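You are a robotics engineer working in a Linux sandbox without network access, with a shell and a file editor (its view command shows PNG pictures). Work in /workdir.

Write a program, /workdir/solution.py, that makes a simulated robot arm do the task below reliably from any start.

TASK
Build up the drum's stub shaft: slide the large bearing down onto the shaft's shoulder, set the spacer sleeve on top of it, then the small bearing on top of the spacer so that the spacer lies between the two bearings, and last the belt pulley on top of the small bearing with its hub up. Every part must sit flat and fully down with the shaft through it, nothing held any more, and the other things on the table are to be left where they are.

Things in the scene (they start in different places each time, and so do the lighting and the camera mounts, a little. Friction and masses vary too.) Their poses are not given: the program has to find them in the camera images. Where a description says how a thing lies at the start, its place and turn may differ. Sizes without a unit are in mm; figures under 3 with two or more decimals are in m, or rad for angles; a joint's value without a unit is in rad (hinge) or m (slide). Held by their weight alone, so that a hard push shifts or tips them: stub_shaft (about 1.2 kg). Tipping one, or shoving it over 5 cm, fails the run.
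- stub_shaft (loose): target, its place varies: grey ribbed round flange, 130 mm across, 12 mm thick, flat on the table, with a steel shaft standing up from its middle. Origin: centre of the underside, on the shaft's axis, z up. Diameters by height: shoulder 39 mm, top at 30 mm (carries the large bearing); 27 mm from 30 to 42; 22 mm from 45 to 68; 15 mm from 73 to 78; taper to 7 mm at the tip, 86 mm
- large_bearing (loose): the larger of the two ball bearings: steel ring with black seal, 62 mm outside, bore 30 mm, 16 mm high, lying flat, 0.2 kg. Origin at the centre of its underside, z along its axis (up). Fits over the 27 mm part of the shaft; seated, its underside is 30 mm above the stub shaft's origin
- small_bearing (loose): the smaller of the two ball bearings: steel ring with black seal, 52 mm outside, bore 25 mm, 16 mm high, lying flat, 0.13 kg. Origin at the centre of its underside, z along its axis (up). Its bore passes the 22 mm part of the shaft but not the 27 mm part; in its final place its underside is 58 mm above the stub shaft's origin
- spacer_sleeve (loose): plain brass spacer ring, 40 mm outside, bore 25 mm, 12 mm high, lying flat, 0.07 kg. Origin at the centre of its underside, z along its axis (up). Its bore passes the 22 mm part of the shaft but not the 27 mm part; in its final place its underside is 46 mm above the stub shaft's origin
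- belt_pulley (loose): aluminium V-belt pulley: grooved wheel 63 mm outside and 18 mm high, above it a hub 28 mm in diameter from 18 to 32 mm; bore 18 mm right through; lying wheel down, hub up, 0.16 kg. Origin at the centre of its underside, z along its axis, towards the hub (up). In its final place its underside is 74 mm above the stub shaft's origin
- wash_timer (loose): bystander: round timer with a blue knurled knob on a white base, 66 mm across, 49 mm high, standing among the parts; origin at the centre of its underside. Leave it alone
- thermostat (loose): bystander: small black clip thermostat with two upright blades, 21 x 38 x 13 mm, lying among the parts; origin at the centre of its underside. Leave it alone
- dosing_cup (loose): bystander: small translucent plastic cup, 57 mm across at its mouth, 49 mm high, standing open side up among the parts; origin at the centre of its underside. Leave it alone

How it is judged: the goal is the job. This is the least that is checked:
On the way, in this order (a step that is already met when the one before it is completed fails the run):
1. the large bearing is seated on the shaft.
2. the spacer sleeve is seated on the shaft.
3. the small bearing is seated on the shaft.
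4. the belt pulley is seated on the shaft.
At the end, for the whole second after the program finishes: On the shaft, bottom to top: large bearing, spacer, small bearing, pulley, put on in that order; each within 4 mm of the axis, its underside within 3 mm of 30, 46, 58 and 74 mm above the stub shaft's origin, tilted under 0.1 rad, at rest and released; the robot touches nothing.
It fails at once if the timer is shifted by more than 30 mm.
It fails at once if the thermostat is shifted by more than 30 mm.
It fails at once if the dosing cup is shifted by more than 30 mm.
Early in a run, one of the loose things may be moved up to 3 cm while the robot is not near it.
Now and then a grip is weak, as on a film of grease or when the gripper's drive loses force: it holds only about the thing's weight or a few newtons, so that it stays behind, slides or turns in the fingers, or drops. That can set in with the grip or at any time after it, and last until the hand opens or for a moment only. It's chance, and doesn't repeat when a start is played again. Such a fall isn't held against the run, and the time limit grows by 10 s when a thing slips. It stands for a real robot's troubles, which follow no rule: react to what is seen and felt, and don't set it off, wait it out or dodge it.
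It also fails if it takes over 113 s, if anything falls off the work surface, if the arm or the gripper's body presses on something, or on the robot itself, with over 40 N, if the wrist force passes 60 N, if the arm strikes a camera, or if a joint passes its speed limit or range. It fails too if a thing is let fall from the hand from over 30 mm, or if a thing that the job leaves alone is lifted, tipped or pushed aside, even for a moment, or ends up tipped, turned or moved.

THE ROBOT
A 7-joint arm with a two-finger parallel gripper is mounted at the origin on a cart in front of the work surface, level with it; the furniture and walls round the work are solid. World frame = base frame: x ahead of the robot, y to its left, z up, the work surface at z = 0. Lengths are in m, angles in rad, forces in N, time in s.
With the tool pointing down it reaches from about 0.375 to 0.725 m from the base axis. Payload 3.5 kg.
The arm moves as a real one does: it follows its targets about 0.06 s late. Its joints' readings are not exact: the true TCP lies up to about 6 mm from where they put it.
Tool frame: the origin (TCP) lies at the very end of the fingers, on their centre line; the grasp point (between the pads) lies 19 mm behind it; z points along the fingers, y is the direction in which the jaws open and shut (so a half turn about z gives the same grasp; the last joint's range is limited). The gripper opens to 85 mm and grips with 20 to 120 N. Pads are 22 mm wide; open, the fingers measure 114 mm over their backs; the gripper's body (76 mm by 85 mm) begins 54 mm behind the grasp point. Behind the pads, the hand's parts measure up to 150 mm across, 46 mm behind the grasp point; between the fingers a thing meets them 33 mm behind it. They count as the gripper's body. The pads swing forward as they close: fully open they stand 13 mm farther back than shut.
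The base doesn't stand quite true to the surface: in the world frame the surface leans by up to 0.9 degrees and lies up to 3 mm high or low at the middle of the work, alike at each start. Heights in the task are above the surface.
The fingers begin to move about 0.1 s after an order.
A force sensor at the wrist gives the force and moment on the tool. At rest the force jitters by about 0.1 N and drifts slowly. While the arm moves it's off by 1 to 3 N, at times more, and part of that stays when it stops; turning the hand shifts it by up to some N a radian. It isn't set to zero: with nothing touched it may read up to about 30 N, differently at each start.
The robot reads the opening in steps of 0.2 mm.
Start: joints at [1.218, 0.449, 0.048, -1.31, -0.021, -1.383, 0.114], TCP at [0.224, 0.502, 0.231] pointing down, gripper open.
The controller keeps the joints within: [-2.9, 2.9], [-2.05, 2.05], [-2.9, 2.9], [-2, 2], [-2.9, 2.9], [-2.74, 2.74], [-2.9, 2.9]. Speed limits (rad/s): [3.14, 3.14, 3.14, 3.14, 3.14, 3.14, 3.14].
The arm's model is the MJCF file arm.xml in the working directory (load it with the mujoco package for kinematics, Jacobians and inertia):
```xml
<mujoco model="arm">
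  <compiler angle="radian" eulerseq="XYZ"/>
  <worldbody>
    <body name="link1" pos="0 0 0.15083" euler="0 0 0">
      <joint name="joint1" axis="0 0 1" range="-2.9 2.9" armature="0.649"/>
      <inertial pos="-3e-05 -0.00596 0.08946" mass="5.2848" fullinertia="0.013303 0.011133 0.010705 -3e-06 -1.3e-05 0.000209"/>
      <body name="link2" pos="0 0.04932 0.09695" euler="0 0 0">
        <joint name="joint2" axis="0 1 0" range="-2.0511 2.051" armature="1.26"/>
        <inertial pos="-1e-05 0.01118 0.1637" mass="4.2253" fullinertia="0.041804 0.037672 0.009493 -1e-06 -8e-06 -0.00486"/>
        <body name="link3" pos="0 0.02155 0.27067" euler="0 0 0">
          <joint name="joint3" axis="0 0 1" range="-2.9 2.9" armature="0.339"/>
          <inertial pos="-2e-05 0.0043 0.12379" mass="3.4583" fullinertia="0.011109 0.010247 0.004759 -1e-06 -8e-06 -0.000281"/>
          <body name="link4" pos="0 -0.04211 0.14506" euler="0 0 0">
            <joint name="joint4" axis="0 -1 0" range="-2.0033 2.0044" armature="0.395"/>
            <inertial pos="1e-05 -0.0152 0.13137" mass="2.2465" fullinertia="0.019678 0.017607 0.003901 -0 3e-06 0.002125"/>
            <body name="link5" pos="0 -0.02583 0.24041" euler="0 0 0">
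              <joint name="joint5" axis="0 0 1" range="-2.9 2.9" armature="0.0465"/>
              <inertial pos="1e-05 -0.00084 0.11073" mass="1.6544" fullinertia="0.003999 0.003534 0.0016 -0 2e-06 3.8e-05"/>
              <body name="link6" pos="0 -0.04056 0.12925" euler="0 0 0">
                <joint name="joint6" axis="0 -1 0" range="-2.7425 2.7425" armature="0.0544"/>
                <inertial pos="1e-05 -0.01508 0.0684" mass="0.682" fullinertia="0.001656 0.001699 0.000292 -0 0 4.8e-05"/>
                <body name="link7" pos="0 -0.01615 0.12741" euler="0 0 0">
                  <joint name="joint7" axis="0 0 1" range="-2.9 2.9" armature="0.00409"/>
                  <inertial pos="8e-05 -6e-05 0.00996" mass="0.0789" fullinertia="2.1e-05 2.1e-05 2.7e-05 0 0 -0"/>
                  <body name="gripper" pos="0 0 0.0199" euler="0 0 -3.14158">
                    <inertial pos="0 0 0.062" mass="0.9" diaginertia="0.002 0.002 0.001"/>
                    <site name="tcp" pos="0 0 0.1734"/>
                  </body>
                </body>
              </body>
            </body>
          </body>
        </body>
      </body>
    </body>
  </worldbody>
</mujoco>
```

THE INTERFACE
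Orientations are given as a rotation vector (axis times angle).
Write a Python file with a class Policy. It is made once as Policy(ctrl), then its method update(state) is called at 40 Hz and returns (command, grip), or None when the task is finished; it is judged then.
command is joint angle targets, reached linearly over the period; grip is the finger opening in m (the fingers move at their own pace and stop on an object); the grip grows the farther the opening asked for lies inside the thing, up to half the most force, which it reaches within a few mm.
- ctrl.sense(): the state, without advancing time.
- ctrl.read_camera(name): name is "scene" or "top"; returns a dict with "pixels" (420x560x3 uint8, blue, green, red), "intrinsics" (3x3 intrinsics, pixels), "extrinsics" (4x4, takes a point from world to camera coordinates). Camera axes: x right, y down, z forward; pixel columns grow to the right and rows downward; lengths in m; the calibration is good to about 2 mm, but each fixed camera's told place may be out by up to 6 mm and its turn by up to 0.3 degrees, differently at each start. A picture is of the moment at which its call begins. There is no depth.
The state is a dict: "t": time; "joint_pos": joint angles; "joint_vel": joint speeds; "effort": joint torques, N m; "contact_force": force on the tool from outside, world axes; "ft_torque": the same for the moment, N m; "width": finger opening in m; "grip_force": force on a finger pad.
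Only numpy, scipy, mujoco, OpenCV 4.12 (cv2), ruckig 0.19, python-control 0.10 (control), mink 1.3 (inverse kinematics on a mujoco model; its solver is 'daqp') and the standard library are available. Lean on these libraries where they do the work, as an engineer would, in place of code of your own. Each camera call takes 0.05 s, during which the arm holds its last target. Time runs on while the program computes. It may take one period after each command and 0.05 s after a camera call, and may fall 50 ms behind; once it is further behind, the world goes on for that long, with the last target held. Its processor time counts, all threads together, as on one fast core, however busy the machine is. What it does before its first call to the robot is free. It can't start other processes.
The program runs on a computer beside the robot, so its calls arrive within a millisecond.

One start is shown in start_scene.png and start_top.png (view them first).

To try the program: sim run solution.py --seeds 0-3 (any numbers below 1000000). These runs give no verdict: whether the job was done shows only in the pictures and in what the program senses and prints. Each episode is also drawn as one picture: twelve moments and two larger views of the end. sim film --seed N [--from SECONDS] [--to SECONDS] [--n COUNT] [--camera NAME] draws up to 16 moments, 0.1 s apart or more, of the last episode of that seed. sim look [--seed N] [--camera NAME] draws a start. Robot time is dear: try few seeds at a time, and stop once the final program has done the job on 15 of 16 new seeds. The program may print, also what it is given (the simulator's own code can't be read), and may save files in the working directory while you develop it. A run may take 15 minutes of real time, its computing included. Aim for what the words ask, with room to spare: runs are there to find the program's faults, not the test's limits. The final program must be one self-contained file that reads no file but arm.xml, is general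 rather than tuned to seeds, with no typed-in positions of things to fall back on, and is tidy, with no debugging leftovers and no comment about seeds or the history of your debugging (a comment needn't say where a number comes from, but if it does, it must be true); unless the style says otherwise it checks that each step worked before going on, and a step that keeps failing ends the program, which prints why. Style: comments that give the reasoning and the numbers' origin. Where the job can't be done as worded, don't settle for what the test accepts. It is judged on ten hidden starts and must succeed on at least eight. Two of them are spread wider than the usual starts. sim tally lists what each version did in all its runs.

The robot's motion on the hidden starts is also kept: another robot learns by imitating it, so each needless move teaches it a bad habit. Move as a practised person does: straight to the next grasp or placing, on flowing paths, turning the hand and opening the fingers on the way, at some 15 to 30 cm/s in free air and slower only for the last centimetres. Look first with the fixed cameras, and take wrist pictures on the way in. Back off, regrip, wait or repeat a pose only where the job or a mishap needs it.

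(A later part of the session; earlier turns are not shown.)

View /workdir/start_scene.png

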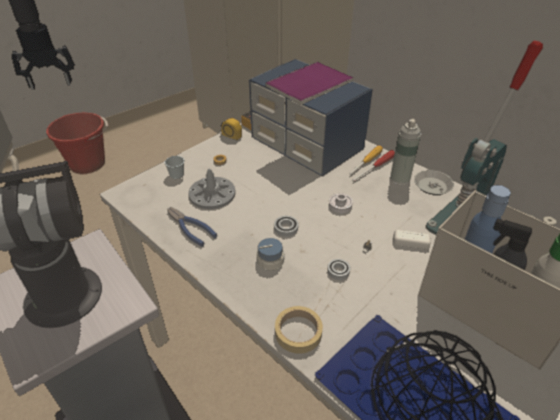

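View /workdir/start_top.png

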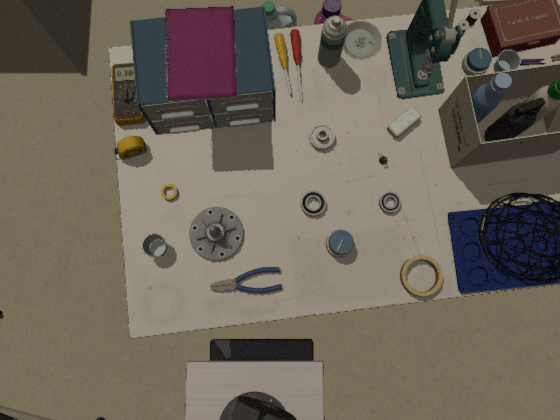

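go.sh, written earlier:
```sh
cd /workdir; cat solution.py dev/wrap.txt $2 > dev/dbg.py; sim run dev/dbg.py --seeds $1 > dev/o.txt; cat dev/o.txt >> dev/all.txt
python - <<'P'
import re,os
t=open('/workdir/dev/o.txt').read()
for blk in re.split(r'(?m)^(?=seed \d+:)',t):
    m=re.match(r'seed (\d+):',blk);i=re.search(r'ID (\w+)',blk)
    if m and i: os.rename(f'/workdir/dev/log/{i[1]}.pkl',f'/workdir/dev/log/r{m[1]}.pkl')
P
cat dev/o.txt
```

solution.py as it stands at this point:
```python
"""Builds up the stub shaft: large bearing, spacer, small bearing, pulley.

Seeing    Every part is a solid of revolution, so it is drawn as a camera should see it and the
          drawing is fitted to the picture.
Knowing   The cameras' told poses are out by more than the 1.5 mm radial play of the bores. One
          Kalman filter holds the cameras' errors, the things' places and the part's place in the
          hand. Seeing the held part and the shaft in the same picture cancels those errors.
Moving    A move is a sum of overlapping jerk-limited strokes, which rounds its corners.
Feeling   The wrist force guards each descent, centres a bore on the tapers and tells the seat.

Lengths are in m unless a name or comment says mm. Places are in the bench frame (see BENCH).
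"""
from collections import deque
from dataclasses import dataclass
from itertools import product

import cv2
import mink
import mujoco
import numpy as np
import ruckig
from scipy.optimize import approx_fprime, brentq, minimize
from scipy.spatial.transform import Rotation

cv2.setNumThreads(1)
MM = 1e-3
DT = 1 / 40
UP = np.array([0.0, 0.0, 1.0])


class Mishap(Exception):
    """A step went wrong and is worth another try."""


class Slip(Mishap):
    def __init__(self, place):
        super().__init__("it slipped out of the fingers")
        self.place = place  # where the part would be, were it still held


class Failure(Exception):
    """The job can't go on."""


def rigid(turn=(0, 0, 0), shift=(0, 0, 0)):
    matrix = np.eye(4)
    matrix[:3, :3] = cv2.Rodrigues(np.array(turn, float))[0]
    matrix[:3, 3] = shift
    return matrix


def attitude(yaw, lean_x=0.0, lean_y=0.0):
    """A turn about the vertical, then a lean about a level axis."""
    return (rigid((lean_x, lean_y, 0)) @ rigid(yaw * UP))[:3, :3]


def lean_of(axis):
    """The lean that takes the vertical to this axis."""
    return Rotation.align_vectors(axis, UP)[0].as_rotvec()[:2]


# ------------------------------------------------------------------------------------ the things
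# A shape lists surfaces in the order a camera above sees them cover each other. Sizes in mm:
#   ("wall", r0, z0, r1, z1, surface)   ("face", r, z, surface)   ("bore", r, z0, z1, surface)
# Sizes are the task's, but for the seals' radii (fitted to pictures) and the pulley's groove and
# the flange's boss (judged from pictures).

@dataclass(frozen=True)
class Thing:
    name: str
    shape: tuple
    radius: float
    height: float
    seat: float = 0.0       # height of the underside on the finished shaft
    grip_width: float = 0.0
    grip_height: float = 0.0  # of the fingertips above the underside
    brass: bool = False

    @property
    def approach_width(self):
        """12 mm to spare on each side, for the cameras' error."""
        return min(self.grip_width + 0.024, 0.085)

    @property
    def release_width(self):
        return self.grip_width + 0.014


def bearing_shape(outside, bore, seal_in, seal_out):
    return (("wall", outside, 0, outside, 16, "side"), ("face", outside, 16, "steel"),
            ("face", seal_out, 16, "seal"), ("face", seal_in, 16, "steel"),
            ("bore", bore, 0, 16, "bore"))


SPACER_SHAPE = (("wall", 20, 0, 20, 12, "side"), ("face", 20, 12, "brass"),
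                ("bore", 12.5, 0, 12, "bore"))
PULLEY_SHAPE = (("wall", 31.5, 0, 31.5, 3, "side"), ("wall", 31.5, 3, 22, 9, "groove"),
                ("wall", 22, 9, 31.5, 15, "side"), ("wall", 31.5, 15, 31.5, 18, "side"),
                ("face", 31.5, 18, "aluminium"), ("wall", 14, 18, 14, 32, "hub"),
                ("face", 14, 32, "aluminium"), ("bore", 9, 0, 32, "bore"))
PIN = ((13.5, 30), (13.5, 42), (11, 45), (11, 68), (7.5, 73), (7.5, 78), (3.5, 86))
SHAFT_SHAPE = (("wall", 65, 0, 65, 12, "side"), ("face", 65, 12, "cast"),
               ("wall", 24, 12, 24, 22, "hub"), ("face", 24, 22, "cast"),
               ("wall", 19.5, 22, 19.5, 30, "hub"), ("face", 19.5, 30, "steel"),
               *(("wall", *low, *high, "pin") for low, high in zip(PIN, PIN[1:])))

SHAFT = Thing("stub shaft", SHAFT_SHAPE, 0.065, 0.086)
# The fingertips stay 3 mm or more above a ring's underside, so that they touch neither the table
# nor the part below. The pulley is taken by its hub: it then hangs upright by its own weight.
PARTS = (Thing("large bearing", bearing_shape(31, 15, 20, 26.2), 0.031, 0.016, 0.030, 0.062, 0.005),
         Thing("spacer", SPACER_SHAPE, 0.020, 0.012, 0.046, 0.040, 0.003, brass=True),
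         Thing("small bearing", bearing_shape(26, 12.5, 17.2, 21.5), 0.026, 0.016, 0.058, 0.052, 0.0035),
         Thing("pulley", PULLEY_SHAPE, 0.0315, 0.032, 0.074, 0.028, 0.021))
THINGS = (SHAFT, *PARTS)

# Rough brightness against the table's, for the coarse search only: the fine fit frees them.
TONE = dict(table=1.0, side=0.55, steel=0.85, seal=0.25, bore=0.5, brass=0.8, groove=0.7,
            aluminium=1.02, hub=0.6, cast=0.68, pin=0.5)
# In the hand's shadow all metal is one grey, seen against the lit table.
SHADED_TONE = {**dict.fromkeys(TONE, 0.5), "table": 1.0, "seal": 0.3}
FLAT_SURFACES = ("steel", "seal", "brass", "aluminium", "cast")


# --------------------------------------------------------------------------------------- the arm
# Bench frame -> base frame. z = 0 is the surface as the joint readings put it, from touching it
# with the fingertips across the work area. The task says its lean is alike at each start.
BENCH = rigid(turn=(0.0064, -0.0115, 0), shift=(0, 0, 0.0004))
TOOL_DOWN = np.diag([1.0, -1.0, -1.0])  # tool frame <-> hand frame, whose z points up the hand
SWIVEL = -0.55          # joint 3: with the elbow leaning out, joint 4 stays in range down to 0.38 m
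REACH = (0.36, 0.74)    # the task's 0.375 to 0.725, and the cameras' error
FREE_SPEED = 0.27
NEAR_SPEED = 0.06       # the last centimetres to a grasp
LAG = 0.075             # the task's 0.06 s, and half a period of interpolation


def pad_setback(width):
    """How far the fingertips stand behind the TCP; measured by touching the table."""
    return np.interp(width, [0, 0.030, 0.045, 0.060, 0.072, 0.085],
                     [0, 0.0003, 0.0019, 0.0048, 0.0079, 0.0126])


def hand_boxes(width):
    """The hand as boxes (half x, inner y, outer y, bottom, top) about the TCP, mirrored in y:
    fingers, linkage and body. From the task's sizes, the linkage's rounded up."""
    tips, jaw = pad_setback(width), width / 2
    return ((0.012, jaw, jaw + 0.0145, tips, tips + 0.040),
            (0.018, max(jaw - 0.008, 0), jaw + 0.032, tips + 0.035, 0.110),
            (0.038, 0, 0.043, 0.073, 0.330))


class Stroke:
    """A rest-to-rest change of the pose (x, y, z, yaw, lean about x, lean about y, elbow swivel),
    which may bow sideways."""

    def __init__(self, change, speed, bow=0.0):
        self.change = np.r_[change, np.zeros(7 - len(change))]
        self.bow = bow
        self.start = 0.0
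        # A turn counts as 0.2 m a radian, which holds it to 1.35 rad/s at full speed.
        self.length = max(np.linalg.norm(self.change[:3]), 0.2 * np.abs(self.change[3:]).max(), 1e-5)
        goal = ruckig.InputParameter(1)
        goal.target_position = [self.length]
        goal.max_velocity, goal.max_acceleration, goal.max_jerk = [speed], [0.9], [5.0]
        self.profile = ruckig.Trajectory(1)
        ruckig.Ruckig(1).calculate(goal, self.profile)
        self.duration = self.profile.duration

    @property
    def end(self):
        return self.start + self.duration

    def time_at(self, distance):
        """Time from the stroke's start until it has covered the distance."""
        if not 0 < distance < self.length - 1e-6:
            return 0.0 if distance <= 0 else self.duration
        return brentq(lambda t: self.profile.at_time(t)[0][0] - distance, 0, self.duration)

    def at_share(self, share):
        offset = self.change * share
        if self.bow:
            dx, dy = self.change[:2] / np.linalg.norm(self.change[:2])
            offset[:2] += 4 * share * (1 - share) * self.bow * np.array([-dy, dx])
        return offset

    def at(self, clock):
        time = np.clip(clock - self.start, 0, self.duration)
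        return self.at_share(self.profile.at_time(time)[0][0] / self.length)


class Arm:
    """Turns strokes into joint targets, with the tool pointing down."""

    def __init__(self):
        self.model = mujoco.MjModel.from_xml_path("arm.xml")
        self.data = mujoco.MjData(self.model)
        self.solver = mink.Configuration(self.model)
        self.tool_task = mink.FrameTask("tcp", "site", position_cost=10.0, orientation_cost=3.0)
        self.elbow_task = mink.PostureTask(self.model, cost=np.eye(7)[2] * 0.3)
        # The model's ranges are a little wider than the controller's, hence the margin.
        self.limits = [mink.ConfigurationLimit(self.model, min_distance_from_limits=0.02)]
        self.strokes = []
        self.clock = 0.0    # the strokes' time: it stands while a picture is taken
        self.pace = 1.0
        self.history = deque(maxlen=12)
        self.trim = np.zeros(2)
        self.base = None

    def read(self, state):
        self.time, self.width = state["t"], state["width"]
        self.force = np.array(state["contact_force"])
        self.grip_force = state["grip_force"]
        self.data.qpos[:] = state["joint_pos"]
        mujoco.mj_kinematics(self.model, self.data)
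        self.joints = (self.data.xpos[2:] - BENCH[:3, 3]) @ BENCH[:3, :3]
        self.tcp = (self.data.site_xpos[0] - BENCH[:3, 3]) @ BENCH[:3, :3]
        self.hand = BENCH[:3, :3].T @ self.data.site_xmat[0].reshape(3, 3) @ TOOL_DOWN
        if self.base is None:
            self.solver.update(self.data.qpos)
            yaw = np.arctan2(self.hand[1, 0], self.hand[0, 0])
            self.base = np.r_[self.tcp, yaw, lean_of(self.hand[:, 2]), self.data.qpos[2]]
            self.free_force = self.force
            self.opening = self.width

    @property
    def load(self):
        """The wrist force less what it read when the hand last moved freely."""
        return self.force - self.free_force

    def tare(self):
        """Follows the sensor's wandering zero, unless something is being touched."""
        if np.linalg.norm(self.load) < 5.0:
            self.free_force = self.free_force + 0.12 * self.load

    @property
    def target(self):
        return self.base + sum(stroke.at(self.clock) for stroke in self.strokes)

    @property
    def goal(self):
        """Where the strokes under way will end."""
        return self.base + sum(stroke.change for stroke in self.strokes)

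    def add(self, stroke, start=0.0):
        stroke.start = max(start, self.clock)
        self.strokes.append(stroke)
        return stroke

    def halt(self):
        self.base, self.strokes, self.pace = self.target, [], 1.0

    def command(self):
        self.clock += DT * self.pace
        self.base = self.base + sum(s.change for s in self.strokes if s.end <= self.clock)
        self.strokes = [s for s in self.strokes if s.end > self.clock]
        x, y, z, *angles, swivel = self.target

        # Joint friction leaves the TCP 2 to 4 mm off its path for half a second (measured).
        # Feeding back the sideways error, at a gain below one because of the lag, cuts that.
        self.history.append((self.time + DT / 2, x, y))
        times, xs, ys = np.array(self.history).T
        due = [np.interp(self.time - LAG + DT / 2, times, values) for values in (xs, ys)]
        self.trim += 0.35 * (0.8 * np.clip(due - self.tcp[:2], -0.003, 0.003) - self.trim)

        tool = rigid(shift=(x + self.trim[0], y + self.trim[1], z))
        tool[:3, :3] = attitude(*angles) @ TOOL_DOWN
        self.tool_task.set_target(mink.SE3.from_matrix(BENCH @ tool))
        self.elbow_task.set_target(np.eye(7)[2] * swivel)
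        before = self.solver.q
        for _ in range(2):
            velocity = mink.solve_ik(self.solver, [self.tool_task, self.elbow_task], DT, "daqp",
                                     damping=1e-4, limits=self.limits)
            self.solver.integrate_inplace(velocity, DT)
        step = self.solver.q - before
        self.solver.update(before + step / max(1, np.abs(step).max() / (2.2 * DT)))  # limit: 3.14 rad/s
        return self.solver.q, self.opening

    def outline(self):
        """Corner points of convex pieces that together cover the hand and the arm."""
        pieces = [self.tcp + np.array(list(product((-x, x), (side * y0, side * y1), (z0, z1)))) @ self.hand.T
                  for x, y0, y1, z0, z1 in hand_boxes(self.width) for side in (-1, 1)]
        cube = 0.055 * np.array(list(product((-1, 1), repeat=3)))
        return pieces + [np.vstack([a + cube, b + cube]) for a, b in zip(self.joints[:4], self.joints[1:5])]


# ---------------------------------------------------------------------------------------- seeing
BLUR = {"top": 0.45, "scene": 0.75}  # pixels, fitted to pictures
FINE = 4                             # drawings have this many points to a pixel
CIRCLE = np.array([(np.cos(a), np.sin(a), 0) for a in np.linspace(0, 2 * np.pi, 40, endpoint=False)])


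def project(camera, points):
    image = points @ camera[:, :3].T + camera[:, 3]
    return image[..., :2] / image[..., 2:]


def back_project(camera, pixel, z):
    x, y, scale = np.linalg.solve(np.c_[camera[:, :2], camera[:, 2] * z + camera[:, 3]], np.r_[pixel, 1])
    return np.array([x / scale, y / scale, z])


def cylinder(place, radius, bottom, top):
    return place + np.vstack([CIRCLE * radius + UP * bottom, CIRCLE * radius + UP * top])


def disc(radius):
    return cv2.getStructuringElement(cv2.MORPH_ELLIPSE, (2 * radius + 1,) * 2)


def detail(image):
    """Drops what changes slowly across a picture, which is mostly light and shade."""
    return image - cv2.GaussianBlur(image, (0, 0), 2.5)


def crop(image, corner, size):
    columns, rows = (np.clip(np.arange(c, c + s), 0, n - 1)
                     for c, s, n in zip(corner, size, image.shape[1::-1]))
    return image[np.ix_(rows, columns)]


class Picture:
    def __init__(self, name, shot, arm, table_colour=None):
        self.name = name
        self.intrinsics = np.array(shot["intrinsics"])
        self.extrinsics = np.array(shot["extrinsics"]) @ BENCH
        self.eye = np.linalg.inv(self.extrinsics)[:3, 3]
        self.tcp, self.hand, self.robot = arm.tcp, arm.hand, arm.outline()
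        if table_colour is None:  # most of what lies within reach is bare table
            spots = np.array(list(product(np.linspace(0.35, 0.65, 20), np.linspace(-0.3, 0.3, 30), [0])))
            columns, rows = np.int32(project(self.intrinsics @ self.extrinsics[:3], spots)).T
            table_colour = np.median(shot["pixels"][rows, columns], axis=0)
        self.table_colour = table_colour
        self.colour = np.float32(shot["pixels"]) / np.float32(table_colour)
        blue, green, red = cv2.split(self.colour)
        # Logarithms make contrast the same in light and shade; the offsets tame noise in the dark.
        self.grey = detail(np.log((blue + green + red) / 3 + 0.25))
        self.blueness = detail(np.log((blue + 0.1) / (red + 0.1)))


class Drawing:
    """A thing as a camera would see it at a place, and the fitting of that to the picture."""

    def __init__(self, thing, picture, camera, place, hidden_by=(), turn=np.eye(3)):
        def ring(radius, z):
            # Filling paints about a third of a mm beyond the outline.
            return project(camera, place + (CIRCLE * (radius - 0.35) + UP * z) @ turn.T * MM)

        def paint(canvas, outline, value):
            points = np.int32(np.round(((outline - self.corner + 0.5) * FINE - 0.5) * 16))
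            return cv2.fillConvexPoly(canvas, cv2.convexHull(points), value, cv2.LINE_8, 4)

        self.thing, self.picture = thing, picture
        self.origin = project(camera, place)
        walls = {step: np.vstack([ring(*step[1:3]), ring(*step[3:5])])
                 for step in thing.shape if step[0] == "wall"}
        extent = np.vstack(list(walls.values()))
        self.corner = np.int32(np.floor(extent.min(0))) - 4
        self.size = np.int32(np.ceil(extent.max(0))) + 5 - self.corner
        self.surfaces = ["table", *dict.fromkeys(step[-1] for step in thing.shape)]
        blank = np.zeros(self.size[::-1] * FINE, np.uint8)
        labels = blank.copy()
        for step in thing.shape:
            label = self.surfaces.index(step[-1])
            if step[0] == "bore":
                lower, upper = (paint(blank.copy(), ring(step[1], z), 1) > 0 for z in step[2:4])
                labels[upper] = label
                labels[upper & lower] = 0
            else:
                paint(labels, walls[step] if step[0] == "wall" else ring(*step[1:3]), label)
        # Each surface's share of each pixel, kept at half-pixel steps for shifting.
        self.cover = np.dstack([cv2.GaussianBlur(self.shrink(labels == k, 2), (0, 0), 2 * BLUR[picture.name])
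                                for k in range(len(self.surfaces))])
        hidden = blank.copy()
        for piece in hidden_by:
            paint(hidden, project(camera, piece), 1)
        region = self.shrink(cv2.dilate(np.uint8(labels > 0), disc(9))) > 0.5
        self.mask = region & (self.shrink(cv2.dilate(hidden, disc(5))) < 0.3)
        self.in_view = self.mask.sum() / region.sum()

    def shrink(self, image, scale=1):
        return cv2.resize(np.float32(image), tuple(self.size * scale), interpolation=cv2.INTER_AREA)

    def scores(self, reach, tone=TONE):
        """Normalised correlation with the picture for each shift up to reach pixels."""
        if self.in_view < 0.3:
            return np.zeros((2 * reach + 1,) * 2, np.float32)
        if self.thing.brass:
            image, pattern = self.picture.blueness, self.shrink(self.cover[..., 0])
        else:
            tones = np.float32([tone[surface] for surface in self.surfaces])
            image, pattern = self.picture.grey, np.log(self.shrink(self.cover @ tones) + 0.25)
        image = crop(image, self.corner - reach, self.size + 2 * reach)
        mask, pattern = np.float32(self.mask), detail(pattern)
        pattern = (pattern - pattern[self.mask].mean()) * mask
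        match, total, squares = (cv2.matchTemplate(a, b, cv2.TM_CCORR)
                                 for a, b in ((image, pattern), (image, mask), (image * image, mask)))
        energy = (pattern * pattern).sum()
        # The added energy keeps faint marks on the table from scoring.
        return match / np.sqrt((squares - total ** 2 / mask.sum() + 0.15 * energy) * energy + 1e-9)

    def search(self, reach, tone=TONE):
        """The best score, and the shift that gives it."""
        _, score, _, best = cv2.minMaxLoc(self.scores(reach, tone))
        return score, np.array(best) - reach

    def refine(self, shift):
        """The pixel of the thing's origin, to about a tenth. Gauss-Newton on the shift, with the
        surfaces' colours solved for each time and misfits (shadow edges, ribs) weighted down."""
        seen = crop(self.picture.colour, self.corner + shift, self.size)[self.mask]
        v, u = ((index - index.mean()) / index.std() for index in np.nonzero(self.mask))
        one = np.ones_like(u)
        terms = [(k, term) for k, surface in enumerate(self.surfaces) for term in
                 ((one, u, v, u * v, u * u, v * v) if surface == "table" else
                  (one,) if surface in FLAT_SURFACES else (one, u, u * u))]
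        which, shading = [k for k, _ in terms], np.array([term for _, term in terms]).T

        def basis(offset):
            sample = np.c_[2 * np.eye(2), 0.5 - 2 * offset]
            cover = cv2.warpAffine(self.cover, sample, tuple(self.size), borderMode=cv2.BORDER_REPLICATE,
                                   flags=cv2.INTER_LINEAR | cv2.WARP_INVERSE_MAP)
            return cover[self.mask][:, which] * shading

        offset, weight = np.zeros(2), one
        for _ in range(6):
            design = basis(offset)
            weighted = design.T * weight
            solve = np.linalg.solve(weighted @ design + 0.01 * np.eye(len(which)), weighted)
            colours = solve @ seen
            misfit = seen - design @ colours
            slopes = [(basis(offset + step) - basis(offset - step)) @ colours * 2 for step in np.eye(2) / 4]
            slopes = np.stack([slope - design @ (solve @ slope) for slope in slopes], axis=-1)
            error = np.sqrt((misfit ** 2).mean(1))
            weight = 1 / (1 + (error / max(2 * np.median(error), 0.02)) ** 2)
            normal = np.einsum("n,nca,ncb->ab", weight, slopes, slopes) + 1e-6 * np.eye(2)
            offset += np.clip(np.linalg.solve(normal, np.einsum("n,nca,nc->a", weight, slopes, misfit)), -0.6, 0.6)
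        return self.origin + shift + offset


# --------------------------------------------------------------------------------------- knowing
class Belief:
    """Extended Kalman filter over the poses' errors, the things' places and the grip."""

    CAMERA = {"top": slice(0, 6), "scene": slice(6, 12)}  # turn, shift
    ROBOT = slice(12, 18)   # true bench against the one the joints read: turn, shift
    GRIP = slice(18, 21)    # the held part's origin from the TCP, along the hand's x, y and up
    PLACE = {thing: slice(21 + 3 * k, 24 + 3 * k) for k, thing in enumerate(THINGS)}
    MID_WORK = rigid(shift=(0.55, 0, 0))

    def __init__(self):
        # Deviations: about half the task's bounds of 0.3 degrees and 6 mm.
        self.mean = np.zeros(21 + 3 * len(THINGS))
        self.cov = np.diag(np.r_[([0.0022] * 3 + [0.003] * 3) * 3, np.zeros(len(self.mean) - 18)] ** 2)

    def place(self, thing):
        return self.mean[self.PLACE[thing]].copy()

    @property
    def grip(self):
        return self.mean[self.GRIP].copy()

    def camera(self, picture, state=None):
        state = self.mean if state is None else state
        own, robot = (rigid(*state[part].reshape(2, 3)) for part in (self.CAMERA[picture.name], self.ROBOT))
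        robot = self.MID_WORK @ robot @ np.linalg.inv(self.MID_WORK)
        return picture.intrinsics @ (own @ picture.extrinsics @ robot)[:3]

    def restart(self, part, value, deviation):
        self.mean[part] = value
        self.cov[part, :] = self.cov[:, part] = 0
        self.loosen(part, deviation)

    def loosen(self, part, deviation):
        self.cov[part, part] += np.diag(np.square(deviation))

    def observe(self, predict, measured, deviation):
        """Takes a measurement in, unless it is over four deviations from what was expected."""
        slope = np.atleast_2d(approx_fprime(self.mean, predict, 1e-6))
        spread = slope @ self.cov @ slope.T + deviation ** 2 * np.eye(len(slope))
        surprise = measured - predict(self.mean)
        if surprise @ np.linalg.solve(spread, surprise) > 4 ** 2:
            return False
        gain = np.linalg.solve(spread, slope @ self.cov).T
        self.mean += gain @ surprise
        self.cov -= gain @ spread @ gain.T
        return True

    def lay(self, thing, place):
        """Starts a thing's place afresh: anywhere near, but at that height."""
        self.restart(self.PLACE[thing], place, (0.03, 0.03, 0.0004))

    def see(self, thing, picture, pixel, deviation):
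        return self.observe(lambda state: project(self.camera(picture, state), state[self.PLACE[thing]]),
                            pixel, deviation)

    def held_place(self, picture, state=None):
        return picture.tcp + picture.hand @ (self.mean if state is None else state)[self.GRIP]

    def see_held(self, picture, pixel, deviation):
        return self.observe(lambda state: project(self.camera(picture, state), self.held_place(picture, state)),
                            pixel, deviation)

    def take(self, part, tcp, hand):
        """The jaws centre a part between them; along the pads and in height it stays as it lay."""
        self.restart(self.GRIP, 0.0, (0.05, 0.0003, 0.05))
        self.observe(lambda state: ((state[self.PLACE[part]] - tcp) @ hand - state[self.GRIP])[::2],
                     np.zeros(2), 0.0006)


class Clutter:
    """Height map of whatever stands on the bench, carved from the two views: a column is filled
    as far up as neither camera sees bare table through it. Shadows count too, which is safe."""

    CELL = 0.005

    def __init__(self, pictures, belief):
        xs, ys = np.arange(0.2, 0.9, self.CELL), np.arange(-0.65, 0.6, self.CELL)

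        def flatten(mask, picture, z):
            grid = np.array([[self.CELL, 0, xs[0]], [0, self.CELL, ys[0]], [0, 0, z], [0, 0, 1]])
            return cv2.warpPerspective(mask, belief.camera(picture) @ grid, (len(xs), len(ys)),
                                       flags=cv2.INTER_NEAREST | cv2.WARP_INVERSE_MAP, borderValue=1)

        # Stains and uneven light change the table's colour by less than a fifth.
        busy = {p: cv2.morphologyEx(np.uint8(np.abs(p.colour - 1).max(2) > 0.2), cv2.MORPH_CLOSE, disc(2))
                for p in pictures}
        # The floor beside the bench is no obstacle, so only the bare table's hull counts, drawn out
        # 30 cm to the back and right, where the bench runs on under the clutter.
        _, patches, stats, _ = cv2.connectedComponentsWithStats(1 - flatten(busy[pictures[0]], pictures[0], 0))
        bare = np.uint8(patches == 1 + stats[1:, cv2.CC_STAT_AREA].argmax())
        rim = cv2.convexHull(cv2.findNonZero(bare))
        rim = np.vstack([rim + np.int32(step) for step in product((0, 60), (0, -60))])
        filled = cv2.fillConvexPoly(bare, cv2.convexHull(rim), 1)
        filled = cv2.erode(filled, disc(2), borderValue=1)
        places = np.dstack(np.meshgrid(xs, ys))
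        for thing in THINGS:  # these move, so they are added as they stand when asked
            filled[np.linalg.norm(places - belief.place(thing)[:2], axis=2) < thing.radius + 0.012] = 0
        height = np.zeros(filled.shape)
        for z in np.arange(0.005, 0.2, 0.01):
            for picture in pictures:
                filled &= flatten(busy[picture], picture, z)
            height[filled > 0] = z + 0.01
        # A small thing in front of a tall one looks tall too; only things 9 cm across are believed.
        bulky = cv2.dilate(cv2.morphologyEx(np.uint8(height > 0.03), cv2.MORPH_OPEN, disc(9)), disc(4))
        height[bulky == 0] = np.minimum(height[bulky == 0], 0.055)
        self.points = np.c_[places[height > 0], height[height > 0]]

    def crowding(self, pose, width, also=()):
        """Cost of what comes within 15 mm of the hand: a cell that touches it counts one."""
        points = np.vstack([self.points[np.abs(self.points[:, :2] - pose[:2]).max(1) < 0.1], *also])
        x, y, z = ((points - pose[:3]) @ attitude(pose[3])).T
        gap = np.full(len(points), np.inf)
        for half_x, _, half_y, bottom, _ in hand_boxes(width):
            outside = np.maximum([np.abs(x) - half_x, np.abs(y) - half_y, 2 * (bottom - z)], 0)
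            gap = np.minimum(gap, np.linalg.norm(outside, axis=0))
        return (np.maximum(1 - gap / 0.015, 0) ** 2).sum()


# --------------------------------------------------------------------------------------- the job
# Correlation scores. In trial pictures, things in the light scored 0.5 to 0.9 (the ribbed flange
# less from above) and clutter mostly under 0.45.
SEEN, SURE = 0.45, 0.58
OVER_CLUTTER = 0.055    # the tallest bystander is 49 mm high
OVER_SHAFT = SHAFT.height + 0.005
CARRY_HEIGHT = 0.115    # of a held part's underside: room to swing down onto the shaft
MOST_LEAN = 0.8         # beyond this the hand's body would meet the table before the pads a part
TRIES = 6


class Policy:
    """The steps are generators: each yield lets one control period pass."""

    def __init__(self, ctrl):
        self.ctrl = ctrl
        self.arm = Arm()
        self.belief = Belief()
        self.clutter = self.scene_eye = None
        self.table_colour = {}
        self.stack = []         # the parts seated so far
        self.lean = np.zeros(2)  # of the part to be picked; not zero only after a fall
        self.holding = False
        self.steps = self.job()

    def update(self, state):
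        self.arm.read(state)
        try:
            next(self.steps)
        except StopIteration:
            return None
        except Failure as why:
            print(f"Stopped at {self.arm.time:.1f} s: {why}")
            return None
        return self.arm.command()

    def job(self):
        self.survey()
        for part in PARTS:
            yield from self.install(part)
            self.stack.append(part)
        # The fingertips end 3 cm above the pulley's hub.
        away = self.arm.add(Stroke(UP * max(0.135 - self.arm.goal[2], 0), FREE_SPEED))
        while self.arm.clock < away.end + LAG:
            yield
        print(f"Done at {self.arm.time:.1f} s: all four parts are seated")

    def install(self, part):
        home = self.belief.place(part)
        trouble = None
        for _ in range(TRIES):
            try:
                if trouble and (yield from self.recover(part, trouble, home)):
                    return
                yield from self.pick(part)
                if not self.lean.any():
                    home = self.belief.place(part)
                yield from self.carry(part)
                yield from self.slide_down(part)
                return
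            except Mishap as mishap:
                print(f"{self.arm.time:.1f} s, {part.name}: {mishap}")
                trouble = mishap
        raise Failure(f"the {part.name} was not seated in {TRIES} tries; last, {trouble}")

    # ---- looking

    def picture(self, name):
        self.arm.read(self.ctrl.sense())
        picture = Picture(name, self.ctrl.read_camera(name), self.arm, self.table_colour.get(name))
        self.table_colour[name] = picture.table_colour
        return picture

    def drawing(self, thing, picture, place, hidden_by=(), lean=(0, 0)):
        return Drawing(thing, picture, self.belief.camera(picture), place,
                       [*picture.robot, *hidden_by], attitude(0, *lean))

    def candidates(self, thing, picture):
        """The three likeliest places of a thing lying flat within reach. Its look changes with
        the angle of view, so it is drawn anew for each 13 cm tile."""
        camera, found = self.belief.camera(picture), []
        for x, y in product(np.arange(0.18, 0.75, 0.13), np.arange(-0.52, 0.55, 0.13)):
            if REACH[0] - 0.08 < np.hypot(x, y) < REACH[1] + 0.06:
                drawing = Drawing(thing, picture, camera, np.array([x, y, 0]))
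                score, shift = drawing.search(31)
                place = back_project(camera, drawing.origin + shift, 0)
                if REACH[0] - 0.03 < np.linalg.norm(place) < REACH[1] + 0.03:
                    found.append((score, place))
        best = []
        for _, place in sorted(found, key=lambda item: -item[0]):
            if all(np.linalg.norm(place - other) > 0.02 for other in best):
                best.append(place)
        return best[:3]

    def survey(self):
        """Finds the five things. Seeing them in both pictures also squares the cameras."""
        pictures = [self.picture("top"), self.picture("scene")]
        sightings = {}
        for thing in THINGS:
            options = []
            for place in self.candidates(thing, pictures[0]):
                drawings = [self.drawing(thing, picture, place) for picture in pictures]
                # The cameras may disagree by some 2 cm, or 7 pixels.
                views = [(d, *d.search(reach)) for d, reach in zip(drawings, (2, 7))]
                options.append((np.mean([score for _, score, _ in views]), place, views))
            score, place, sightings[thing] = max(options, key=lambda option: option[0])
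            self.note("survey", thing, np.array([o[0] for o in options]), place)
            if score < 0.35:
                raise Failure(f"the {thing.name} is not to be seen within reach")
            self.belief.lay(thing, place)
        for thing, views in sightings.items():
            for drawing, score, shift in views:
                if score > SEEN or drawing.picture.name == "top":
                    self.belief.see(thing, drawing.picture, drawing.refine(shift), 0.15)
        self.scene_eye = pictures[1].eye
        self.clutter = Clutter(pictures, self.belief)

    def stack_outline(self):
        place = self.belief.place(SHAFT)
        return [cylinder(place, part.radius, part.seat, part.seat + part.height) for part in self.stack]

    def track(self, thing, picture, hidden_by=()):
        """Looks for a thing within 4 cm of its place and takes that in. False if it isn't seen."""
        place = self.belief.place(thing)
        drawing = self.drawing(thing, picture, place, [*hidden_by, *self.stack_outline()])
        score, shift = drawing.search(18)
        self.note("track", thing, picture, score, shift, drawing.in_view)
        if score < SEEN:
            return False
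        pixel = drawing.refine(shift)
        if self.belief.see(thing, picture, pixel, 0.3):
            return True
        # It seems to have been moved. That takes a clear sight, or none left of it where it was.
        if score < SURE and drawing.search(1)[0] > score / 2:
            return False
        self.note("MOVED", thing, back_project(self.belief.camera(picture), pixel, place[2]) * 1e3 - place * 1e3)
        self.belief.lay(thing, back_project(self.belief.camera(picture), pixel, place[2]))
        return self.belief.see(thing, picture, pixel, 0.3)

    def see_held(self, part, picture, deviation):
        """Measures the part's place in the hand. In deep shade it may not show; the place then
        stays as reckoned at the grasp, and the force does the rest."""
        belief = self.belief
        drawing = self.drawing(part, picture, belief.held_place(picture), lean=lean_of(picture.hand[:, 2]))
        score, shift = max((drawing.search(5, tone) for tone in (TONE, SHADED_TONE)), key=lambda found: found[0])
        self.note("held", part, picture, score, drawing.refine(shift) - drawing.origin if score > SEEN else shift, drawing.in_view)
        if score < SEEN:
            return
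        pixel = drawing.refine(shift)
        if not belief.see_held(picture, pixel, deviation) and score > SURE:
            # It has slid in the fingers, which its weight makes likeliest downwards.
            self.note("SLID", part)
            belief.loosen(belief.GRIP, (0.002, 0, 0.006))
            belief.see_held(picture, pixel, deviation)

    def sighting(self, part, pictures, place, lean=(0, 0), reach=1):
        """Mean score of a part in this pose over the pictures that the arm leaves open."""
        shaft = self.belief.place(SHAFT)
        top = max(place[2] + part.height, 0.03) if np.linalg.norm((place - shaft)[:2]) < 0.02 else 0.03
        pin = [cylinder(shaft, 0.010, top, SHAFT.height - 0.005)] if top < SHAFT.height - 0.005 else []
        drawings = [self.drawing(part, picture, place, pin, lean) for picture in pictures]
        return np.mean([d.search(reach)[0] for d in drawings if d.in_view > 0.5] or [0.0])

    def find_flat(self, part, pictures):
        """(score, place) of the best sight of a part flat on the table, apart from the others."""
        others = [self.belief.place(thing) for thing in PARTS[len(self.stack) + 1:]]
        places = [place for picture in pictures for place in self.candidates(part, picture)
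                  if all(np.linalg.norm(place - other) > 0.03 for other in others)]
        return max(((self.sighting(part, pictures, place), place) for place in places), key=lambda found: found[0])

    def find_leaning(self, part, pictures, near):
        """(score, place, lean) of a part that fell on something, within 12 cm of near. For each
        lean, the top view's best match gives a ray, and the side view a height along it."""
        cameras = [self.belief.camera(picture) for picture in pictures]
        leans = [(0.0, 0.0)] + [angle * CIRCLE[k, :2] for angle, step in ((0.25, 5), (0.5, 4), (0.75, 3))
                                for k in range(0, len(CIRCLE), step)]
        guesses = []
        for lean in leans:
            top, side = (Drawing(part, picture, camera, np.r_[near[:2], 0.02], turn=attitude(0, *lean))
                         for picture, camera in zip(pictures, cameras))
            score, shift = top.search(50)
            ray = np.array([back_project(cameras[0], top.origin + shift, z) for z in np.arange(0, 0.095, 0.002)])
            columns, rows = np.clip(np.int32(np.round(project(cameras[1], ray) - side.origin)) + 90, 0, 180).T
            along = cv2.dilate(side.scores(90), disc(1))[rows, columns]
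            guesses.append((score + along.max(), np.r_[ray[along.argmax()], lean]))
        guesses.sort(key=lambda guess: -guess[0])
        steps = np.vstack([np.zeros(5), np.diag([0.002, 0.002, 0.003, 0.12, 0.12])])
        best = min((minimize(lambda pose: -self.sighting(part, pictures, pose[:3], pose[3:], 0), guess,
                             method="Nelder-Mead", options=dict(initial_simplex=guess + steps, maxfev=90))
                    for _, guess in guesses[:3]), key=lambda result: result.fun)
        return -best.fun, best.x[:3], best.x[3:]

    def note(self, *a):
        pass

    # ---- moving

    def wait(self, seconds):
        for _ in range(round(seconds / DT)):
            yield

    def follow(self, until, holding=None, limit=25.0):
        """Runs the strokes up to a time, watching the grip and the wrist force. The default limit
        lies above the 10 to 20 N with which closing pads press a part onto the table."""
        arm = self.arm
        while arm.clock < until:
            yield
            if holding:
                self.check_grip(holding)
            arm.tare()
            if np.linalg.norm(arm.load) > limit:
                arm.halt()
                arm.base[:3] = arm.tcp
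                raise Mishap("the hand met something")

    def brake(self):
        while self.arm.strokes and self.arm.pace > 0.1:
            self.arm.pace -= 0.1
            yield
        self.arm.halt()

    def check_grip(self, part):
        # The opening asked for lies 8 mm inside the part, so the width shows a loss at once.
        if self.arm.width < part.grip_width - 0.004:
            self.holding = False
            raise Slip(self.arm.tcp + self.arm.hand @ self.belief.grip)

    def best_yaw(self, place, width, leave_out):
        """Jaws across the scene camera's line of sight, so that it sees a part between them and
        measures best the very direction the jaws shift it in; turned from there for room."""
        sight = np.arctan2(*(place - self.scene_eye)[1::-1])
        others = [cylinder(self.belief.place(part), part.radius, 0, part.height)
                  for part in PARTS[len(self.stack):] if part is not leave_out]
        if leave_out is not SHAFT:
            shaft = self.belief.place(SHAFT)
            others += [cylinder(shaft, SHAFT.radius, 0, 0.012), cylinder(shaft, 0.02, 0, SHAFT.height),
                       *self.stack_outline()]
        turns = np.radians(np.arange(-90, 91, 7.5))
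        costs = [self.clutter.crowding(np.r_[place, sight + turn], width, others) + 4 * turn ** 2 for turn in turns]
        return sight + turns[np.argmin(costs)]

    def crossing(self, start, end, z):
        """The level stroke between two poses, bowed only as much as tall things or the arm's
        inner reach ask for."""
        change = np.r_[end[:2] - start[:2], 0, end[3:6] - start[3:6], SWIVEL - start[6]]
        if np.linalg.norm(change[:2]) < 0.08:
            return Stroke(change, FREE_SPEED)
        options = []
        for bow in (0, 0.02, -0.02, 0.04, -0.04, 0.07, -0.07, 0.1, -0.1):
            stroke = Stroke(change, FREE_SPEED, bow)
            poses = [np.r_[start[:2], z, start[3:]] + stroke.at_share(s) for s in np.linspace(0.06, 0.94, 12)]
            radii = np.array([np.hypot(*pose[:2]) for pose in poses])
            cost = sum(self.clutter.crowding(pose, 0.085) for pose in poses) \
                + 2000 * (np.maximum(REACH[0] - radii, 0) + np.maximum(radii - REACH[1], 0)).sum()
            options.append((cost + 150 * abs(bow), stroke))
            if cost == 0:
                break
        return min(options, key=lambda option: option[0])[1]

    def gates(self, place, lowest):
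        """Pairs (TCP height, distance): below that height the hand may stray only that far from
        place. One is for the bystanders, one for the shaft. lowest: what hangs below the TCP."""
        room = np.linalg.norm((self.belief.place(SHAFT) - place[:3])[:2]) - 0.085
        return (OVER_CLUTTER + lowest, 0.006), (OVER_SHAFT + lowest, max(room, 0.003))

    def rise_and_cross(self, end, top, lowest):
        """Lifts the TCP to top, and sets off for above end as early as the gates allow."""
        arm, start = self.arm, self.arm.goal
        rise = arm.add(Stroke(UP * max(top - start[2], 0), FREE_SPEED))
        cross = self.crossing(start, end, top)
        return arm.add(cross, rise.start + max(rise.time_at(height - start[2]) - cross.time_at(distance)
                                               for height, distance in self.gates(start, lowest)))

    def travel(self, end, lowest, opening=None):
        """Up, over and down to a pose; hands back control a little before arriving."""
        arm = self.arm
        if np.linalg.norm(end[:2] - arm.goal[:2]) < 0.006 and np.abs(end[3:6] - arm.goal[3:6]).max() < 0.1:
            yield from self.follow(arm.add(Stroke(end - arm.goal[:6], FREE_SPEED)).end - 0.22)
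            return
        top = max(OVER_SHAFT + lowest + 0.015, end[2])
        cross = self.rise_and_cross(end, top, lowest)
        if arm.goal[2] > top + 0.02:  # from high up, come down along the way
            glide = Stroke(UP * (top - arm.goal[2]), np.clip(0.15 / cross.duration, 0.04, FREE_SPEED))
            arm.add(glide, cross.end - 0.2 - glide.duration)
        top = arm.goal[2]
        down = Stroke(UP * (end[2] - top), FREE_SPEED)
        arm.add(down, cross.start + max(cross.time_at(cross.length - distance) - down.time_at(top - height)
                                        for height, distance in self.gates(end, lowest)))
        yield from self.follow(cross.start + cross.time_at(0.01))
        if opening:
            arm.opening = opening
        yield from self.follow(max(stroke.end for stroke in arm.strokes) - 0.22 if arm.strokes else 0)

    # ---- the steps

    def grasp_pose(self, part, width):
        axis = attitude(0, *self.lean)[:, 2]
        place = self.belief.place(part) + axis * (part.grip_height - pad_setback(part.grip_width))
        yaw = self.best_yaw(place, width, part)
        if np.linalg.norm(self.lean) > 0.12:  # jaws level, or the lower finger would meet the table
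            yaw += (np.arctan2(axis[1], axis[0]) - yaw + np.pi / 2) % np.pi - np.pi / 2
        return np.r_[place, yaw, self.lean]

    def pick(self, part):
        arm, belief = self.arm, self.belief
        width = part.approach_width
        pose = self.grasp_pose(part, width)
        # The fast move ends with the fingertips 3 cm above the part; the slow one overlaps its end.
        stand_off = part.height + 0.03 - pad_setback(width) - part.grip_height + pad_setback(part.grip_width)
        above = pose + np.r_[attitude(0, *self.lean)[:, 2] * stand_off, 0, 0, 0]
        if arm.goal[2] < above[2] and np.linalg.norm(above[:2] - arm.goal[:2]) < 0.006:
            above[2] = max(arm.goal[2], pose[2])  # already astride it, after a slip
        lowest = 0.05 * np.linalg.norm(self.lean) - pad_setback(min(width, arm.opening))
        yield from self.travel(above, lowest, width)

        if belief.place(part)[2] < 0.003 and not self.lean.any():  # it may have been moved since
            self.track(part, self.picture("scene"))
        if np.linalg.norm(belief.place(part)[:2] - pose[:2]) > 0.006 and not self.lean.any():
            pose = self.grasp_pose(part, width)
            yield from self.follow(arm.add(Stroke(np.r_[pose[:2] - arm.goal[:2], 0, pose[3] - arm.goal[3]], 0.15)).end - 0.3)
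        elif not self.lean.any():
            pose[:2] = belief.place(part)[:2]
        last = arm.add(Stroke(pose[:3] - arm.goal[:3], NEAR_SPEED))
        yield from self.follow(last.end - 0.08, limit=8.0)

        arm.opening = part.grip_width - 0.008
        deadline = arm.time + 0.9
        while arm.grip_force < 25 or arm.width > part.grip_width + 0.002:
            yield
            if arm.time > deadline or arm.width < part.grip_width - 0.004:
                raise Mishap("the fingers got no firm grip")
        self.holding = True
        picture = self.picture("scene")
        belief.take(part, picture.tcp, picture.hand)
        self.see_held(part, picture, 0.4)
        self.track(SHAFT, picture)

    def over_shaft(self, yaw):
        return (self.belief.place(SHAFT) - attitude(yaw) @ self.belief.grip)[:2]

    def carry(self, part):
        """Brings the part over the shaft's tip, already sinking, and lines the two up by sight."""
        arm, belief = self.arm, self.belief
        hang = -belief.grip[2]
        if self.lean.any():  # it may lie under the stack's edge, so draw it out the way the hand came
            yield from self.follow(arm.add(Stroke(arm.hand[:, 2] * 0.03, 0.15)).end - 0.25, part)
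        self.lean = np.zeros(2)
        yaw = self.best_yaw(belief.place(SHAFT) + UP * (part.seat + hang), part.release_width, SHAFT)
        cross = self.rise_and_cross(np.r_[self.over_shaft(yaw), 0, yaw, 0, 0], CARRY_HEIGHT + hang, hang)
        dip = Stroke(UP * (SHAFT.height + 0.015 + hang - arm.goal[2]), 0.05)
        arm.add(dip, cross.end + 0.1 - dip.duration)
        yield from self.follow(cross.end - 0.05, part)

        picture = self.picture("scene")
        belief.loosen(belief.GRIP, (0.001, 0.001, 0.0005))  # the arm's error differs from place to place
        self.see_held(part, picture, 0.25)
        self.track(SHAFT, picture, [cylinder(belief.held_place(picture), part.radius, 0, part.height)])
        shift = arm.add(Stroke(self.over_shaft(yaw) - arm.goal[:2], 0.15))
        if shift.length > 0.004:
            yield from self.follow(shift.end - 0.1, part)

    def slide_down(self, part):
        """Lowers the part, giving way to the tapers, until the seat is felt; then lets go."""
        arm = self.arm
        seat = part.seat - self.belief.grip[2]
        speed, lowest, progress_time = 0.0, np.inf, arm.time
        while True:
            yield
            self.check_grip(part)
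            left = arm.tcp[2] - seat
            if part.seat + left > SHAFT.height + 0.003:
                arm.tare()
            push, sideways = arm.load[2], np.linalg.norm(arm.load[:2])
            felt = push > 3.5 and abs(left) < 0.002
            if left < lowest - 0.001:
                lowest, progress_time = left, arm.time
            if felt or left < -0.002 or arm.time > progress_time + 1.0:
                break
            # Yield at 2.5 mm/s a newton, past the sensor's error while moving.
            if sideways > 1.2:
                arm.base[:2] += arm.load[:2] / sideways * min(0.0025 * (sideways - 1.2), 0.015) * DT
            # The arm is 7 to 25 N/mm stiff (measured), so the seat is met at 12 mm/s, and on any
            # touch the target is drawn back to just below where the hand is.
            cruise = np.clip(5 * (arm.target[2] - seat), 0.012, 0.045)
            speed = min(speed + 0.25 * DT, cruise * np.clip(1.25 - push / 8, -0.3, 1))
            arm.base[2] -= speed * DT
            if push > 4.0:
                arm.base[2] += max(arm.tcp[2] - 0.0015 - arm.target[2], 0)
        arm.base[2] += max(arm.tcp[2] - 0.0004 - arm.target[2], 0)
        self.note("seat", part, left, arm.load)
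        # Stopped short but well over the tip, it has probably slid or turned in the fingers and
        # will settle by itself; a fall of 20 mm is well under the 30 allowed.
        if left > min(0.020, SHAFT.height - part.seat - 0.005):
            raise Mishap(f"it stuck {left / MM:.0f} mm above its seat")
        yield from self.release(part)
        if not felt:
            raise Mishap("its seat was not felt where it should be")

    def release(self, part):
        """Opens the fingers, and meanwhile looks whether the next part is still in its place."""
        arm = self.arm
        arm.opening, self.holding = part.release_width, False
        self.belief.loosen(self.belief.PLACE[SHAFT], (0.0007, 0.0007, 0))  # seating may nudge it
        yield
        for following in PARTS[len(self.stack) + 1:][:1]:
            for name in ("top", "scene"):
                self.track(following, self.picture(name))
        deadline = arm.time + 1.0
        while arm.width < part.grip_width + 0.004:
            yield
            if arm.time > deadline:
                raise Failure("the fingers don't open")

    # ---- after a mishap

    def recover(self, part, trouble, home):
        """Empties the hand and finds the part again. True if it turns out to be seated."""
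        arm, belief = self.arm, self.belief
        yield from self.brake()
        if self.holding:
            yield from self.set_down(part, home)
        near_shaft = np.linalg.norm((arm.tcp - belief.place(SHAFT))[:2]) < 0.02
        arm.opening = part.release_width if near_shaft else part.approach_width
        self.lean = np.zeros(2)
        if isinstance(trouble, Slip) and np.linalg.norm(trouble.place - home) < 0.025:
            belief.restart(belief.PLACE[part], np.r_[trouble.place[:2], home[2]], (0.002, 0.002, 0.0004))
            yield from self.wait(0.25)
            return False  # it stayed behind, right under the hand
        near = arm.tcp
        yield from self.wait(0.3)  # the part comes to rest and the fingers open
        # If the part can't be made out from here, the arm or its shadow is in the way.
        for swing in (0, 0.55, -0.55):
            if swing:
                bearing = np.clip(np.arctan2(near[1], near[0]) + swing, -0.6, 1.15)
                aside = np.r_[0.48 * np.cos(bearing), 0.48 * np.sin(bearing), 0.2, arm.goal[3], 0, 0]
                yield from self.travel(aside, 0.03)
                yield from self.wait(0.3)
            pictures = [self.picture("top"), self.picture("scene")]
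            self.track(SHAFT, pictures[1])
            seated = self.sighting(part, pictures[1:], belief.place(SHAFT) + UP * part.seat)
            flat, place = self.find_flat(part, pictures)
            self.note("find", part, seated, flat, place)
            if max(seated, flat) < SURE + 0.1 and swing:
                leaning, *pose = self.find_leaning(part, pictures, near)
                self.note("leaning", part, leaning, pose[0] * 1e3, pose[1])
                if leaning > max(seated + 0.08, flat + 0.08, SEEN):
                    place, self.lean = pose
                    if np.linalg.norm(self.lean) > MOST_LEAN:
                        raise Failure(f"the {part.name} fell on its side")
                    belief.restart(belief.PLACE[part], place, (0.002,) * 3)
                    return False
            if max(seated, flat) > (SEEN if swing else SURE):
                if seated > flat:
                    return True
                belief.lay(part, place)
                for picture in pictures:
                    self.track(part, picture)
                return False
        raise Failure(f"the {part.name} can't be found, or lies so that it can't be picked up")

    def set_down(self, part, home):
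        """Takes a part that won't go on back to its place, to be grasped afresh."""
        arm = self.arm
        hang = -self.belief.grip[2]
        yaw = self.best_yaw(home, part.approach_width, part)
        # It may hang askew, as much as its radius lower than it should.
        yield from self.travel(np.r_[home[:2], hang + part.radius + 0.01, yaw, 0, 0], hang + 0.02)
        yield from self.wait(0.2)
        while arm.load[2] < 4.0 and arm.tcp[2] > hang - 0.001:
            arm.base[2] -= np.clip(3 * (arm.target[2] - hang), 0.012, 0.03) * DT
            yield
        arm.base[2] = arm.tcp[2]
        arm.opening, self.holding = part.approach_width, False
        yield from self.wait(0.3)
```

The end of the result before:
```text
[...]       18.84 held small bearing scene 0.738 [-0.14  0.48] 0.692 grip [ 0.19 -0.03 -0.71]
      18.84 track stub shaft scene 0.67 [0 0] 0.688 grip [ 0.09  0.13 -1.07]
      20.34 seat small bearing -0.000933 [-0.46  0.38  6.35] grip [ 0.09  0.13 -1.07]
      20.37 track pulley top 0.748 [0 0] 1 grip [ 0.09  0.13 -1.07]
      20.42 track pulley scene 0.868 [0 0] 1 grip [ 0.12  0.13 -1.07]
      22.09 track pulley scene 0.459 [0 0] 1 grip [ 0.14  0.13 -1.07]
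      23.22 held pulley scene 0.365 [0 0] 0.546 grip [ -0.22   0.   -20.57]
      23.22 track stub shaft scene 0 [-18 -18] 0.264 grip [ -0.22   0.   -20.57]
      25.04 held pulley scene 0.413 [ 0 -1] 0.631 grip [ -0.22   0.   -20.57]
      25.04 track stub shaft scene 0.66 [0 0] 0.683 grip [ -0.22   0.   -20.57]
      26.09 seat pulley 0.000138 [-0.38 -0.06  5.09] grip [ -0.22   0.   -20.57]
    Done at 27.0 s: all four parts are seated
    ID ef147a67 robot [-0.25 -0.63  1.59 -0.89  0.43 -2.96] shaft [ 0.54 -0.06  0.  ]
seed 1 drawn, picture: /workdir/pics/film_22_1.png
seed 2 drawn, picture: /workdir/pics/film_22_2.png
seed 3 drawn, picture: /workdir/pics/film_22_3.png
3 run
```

```bash
cd /workdir; python - <<'E'
s=open('solution.py').read()
def rep(a,b):
    global s
    assert s.count(a)==1,(s.count(a),a)
    s=s.replace(a,b)
rep('''        self.track(SHAFT, picture)

''','''        if not self.track(SHAFT, picture):  # the arm may be in the way
            self.track(SHAFT, self.picture("top"))

''')
rep('''        pixel = drawing.refine(shift)
        if self.belief.see(thing''','''        pixel = drawing.refine(shift)
        self.belief.loosen(self.belief.PLACE[thing], (0.0007, 0.0007, 0))  # a small nudge is always possible
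        if self.belief.see(thing''')
rep('''        self.belief.loosen(self.belief.PLACE[SHAFT], (0.0007, 0.0007, 0))  # seating may nudge it
''','')
open('solution.py','w').write(s)
E
cat > dev/drop.txt <<'E'

class Policy(Policy):
    plan=None; until=0
    def update(s,st):
        r=super().update(st)
        if r is None: return r
        if s.plan is None:
            g=np.random.default_rng(int(abs(st['contact_force'][0])*1e4)); s.plan={p:[g.uniform(.01,.13)] for p in PARTS}
        p=PARTS[min(len(s.stack),3)]; d=np.linalg.norm((s.arm.tcp-s.belief.place(SHAFT))[:2])
        if s.holding and s.plan[p] and d<s.plan[p][0]+.02 and s.arm.tcp[2]>.03:
            s.plan[p].pop(); s.until=st['t']+.11; s.w=p.grip_width+.002; print('  DROP %.2f d=%.3f'%(st['t'],d))
        return (r[0],s.w) if st['t']<s.until else r
E
bash dev/go.sh 4-5 dev/drop.txt | grep -vE ' (track|held|survey) '
```

```text
seed 4: ran (46.59 s, 1.94 s of it while the program computed)
  peaks (forces smoothed over 0.04 s; joint_speed as a share of its limit): {'wrist_N': 20.85, 'joint_speed': 0.44}
  printed:
      DROP 5.72 d=0.082
    6.0 s, large bearing: it slipped out of the fingers
      6.62 find large bearing 0.041 0.879 [ 0.6  -0.17  0.  ] grip [-0.51  0.02 -0.24]
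      12.65 seat large bearing 7.82e-05 [0.34 0.43 7.32] grip [5.78 0.42 0.33]
      DROP 15.97 d=0.137
    16.3 s, spacer: it slipped out of the fingers
      16.88 find spacer -0.0164 0.782 [ 0.43 -0.24  0.  ] grip [ 0.09  0.   -1.78]
    19.4 s, spacer: it slipped out of the fingers
      24.60 seat spacer -0.000203 [0.01 0.51 6.2 ] grip [-0.54  0.44 -1.92]
      DROP 28.73 d=0.115
    29.0 s, small bearing: it slipped out of the fingers
      29.62 find small bearing 0.00735 0.813 [0.53 0.01 0.  ] grip [ 0.23  0.05 -0.63]
      34.26 seat small bearing 0.000298 [-0.16  0.04  6.44] grip [ 0.96  0.22 -0.24]
      DROP 38.36 d=0.050
    38.7 s, pulley: it slipped out of the fingers
      39.26 find pulley 0.188 0.613 [ 0.57 -0.06  0.  ] grip [ -0.29   0.   -20.58]
    41.2 s, pulley: the fingers got no firm grip
      41.60 find pulley 0 0.339 [0.58 0.21 0.  ] grip [ -0.29   0.   -20.58]
      43.90 find pulley 0.662 0.362 [ 0.59 -0.03  0.  ] grip [ -0.29   0.   -20.58]
      43.90 leaning pulley 0.694 [ 530.31 -103.18   73.25] [-0.01  0.06] grip [ -0.29   0.   -20.58]
    Done at 45.2 s: all four parts are seated
    ID 5753ac4f robot [ 0.2   0.65  0.98 -2.64  1.52 -0.89] shaft [ 0.53 -0.1   0.  ]
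seed 5: ran (50.06 s, 3.73 s of it while the program computed)
  peaks (forces smoothed over 0.04 s; joint_speed as a share of its limit): {'wrist_N': 19.93, 'joint_speed': 0.3}
  printed:
      DROP 5.52 d=0.028
    5.8 s, large bearing: it slipped out of the fingers
      6.39 find large bearing 0.397 0.425 [0.6  0.08 0.  ] grip [-0.88  0.01 -0.29]
      8.41 find large bearing 0.476 0.398 [0.59 0.05 0.  ] grip [-0.88  0.01 -0.29]
      8.41 leaning large bearing 0.678 [583.69  46.31  28.13] [0.04 0.01] grip [-0.88  0.01 -0.29]
      15.13 seat large bearing -0.00115 [-0.14  0.23  5.3 ] grip [ 0.08  0.37 -0.16]
      15.16 MOVED spacer [ 18.76 -13.76   0.  ] grip [ 0.08  0.37 -0.16]
      DROP 20.63 d=0.057
    20.9 s, spacer: it slipped out of the fingers
      21.53 find spacer 0.00162 0.805 [ 0.53 -0.06  0.  ] grip [ 0.02  0.02 -1.51]
      26.51 seat spacer -0.000119 [-0.32  0.67  4.49] grip [-0.34  0.14 -2.34]
      DROP 29.96 d=0.113
    30.3 s, small bearing: it slipped out of the fingers
      30.86 find small bearing -0.033 0.578 [0.67 0.32 0.  ] grip [-0.32  0.03 -0.57]
      32.82 find small bearing -0.108 0.832 [0.6  0.17 0.  ] grip [-0.32  0.03 -0.57]
      37.92 seat small bearing -8.99e-05 [-0.56  0.82  5.86] grip [ 0.4   0.55 -0.37]
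      DROP 41.23 d=0.067
    41.5 s, pulley: it slipped out of the fingers
      42.12 find pulley 0.0514 0.441 [0.45 0.12 0.  ] grip [ -0.47  -0.04 -20.27]
      44.01 find pulley -0.051 0.359 [0.44 0.12 0.  ] grip [ -0.47  -0.04 -20.27]
      44.01 leaning pulley 0.368 [599.53  46.83   8.5 ] [-0.24 -0.02] grip [ -0.47  -0.04 -20.27]
      47.65 find pulley 0 0.359 [0.44 0.12 0.  ] grip [ -0.47  -0.04 -20.27]
      47.65 leaning pulley 0.35 [542.47 -32.5   63.42] [-0.92  0.27] grip [ -0.47  -0.04 -20.27]
    Stopped at 47.6 s: the pulley can't be found, or lies so that it can't be picked up
    ID 4d87182b robot [-0.45  0.19  0.82 -0.59  1.06 -1.21] shaft [0.58 0.05 0.  ]
seed 4 drawn, picture: /workdir/pics/film_24_4.png
seed 5 drawn, picture: /workdir/pics/film_24_5.png
2 run
```

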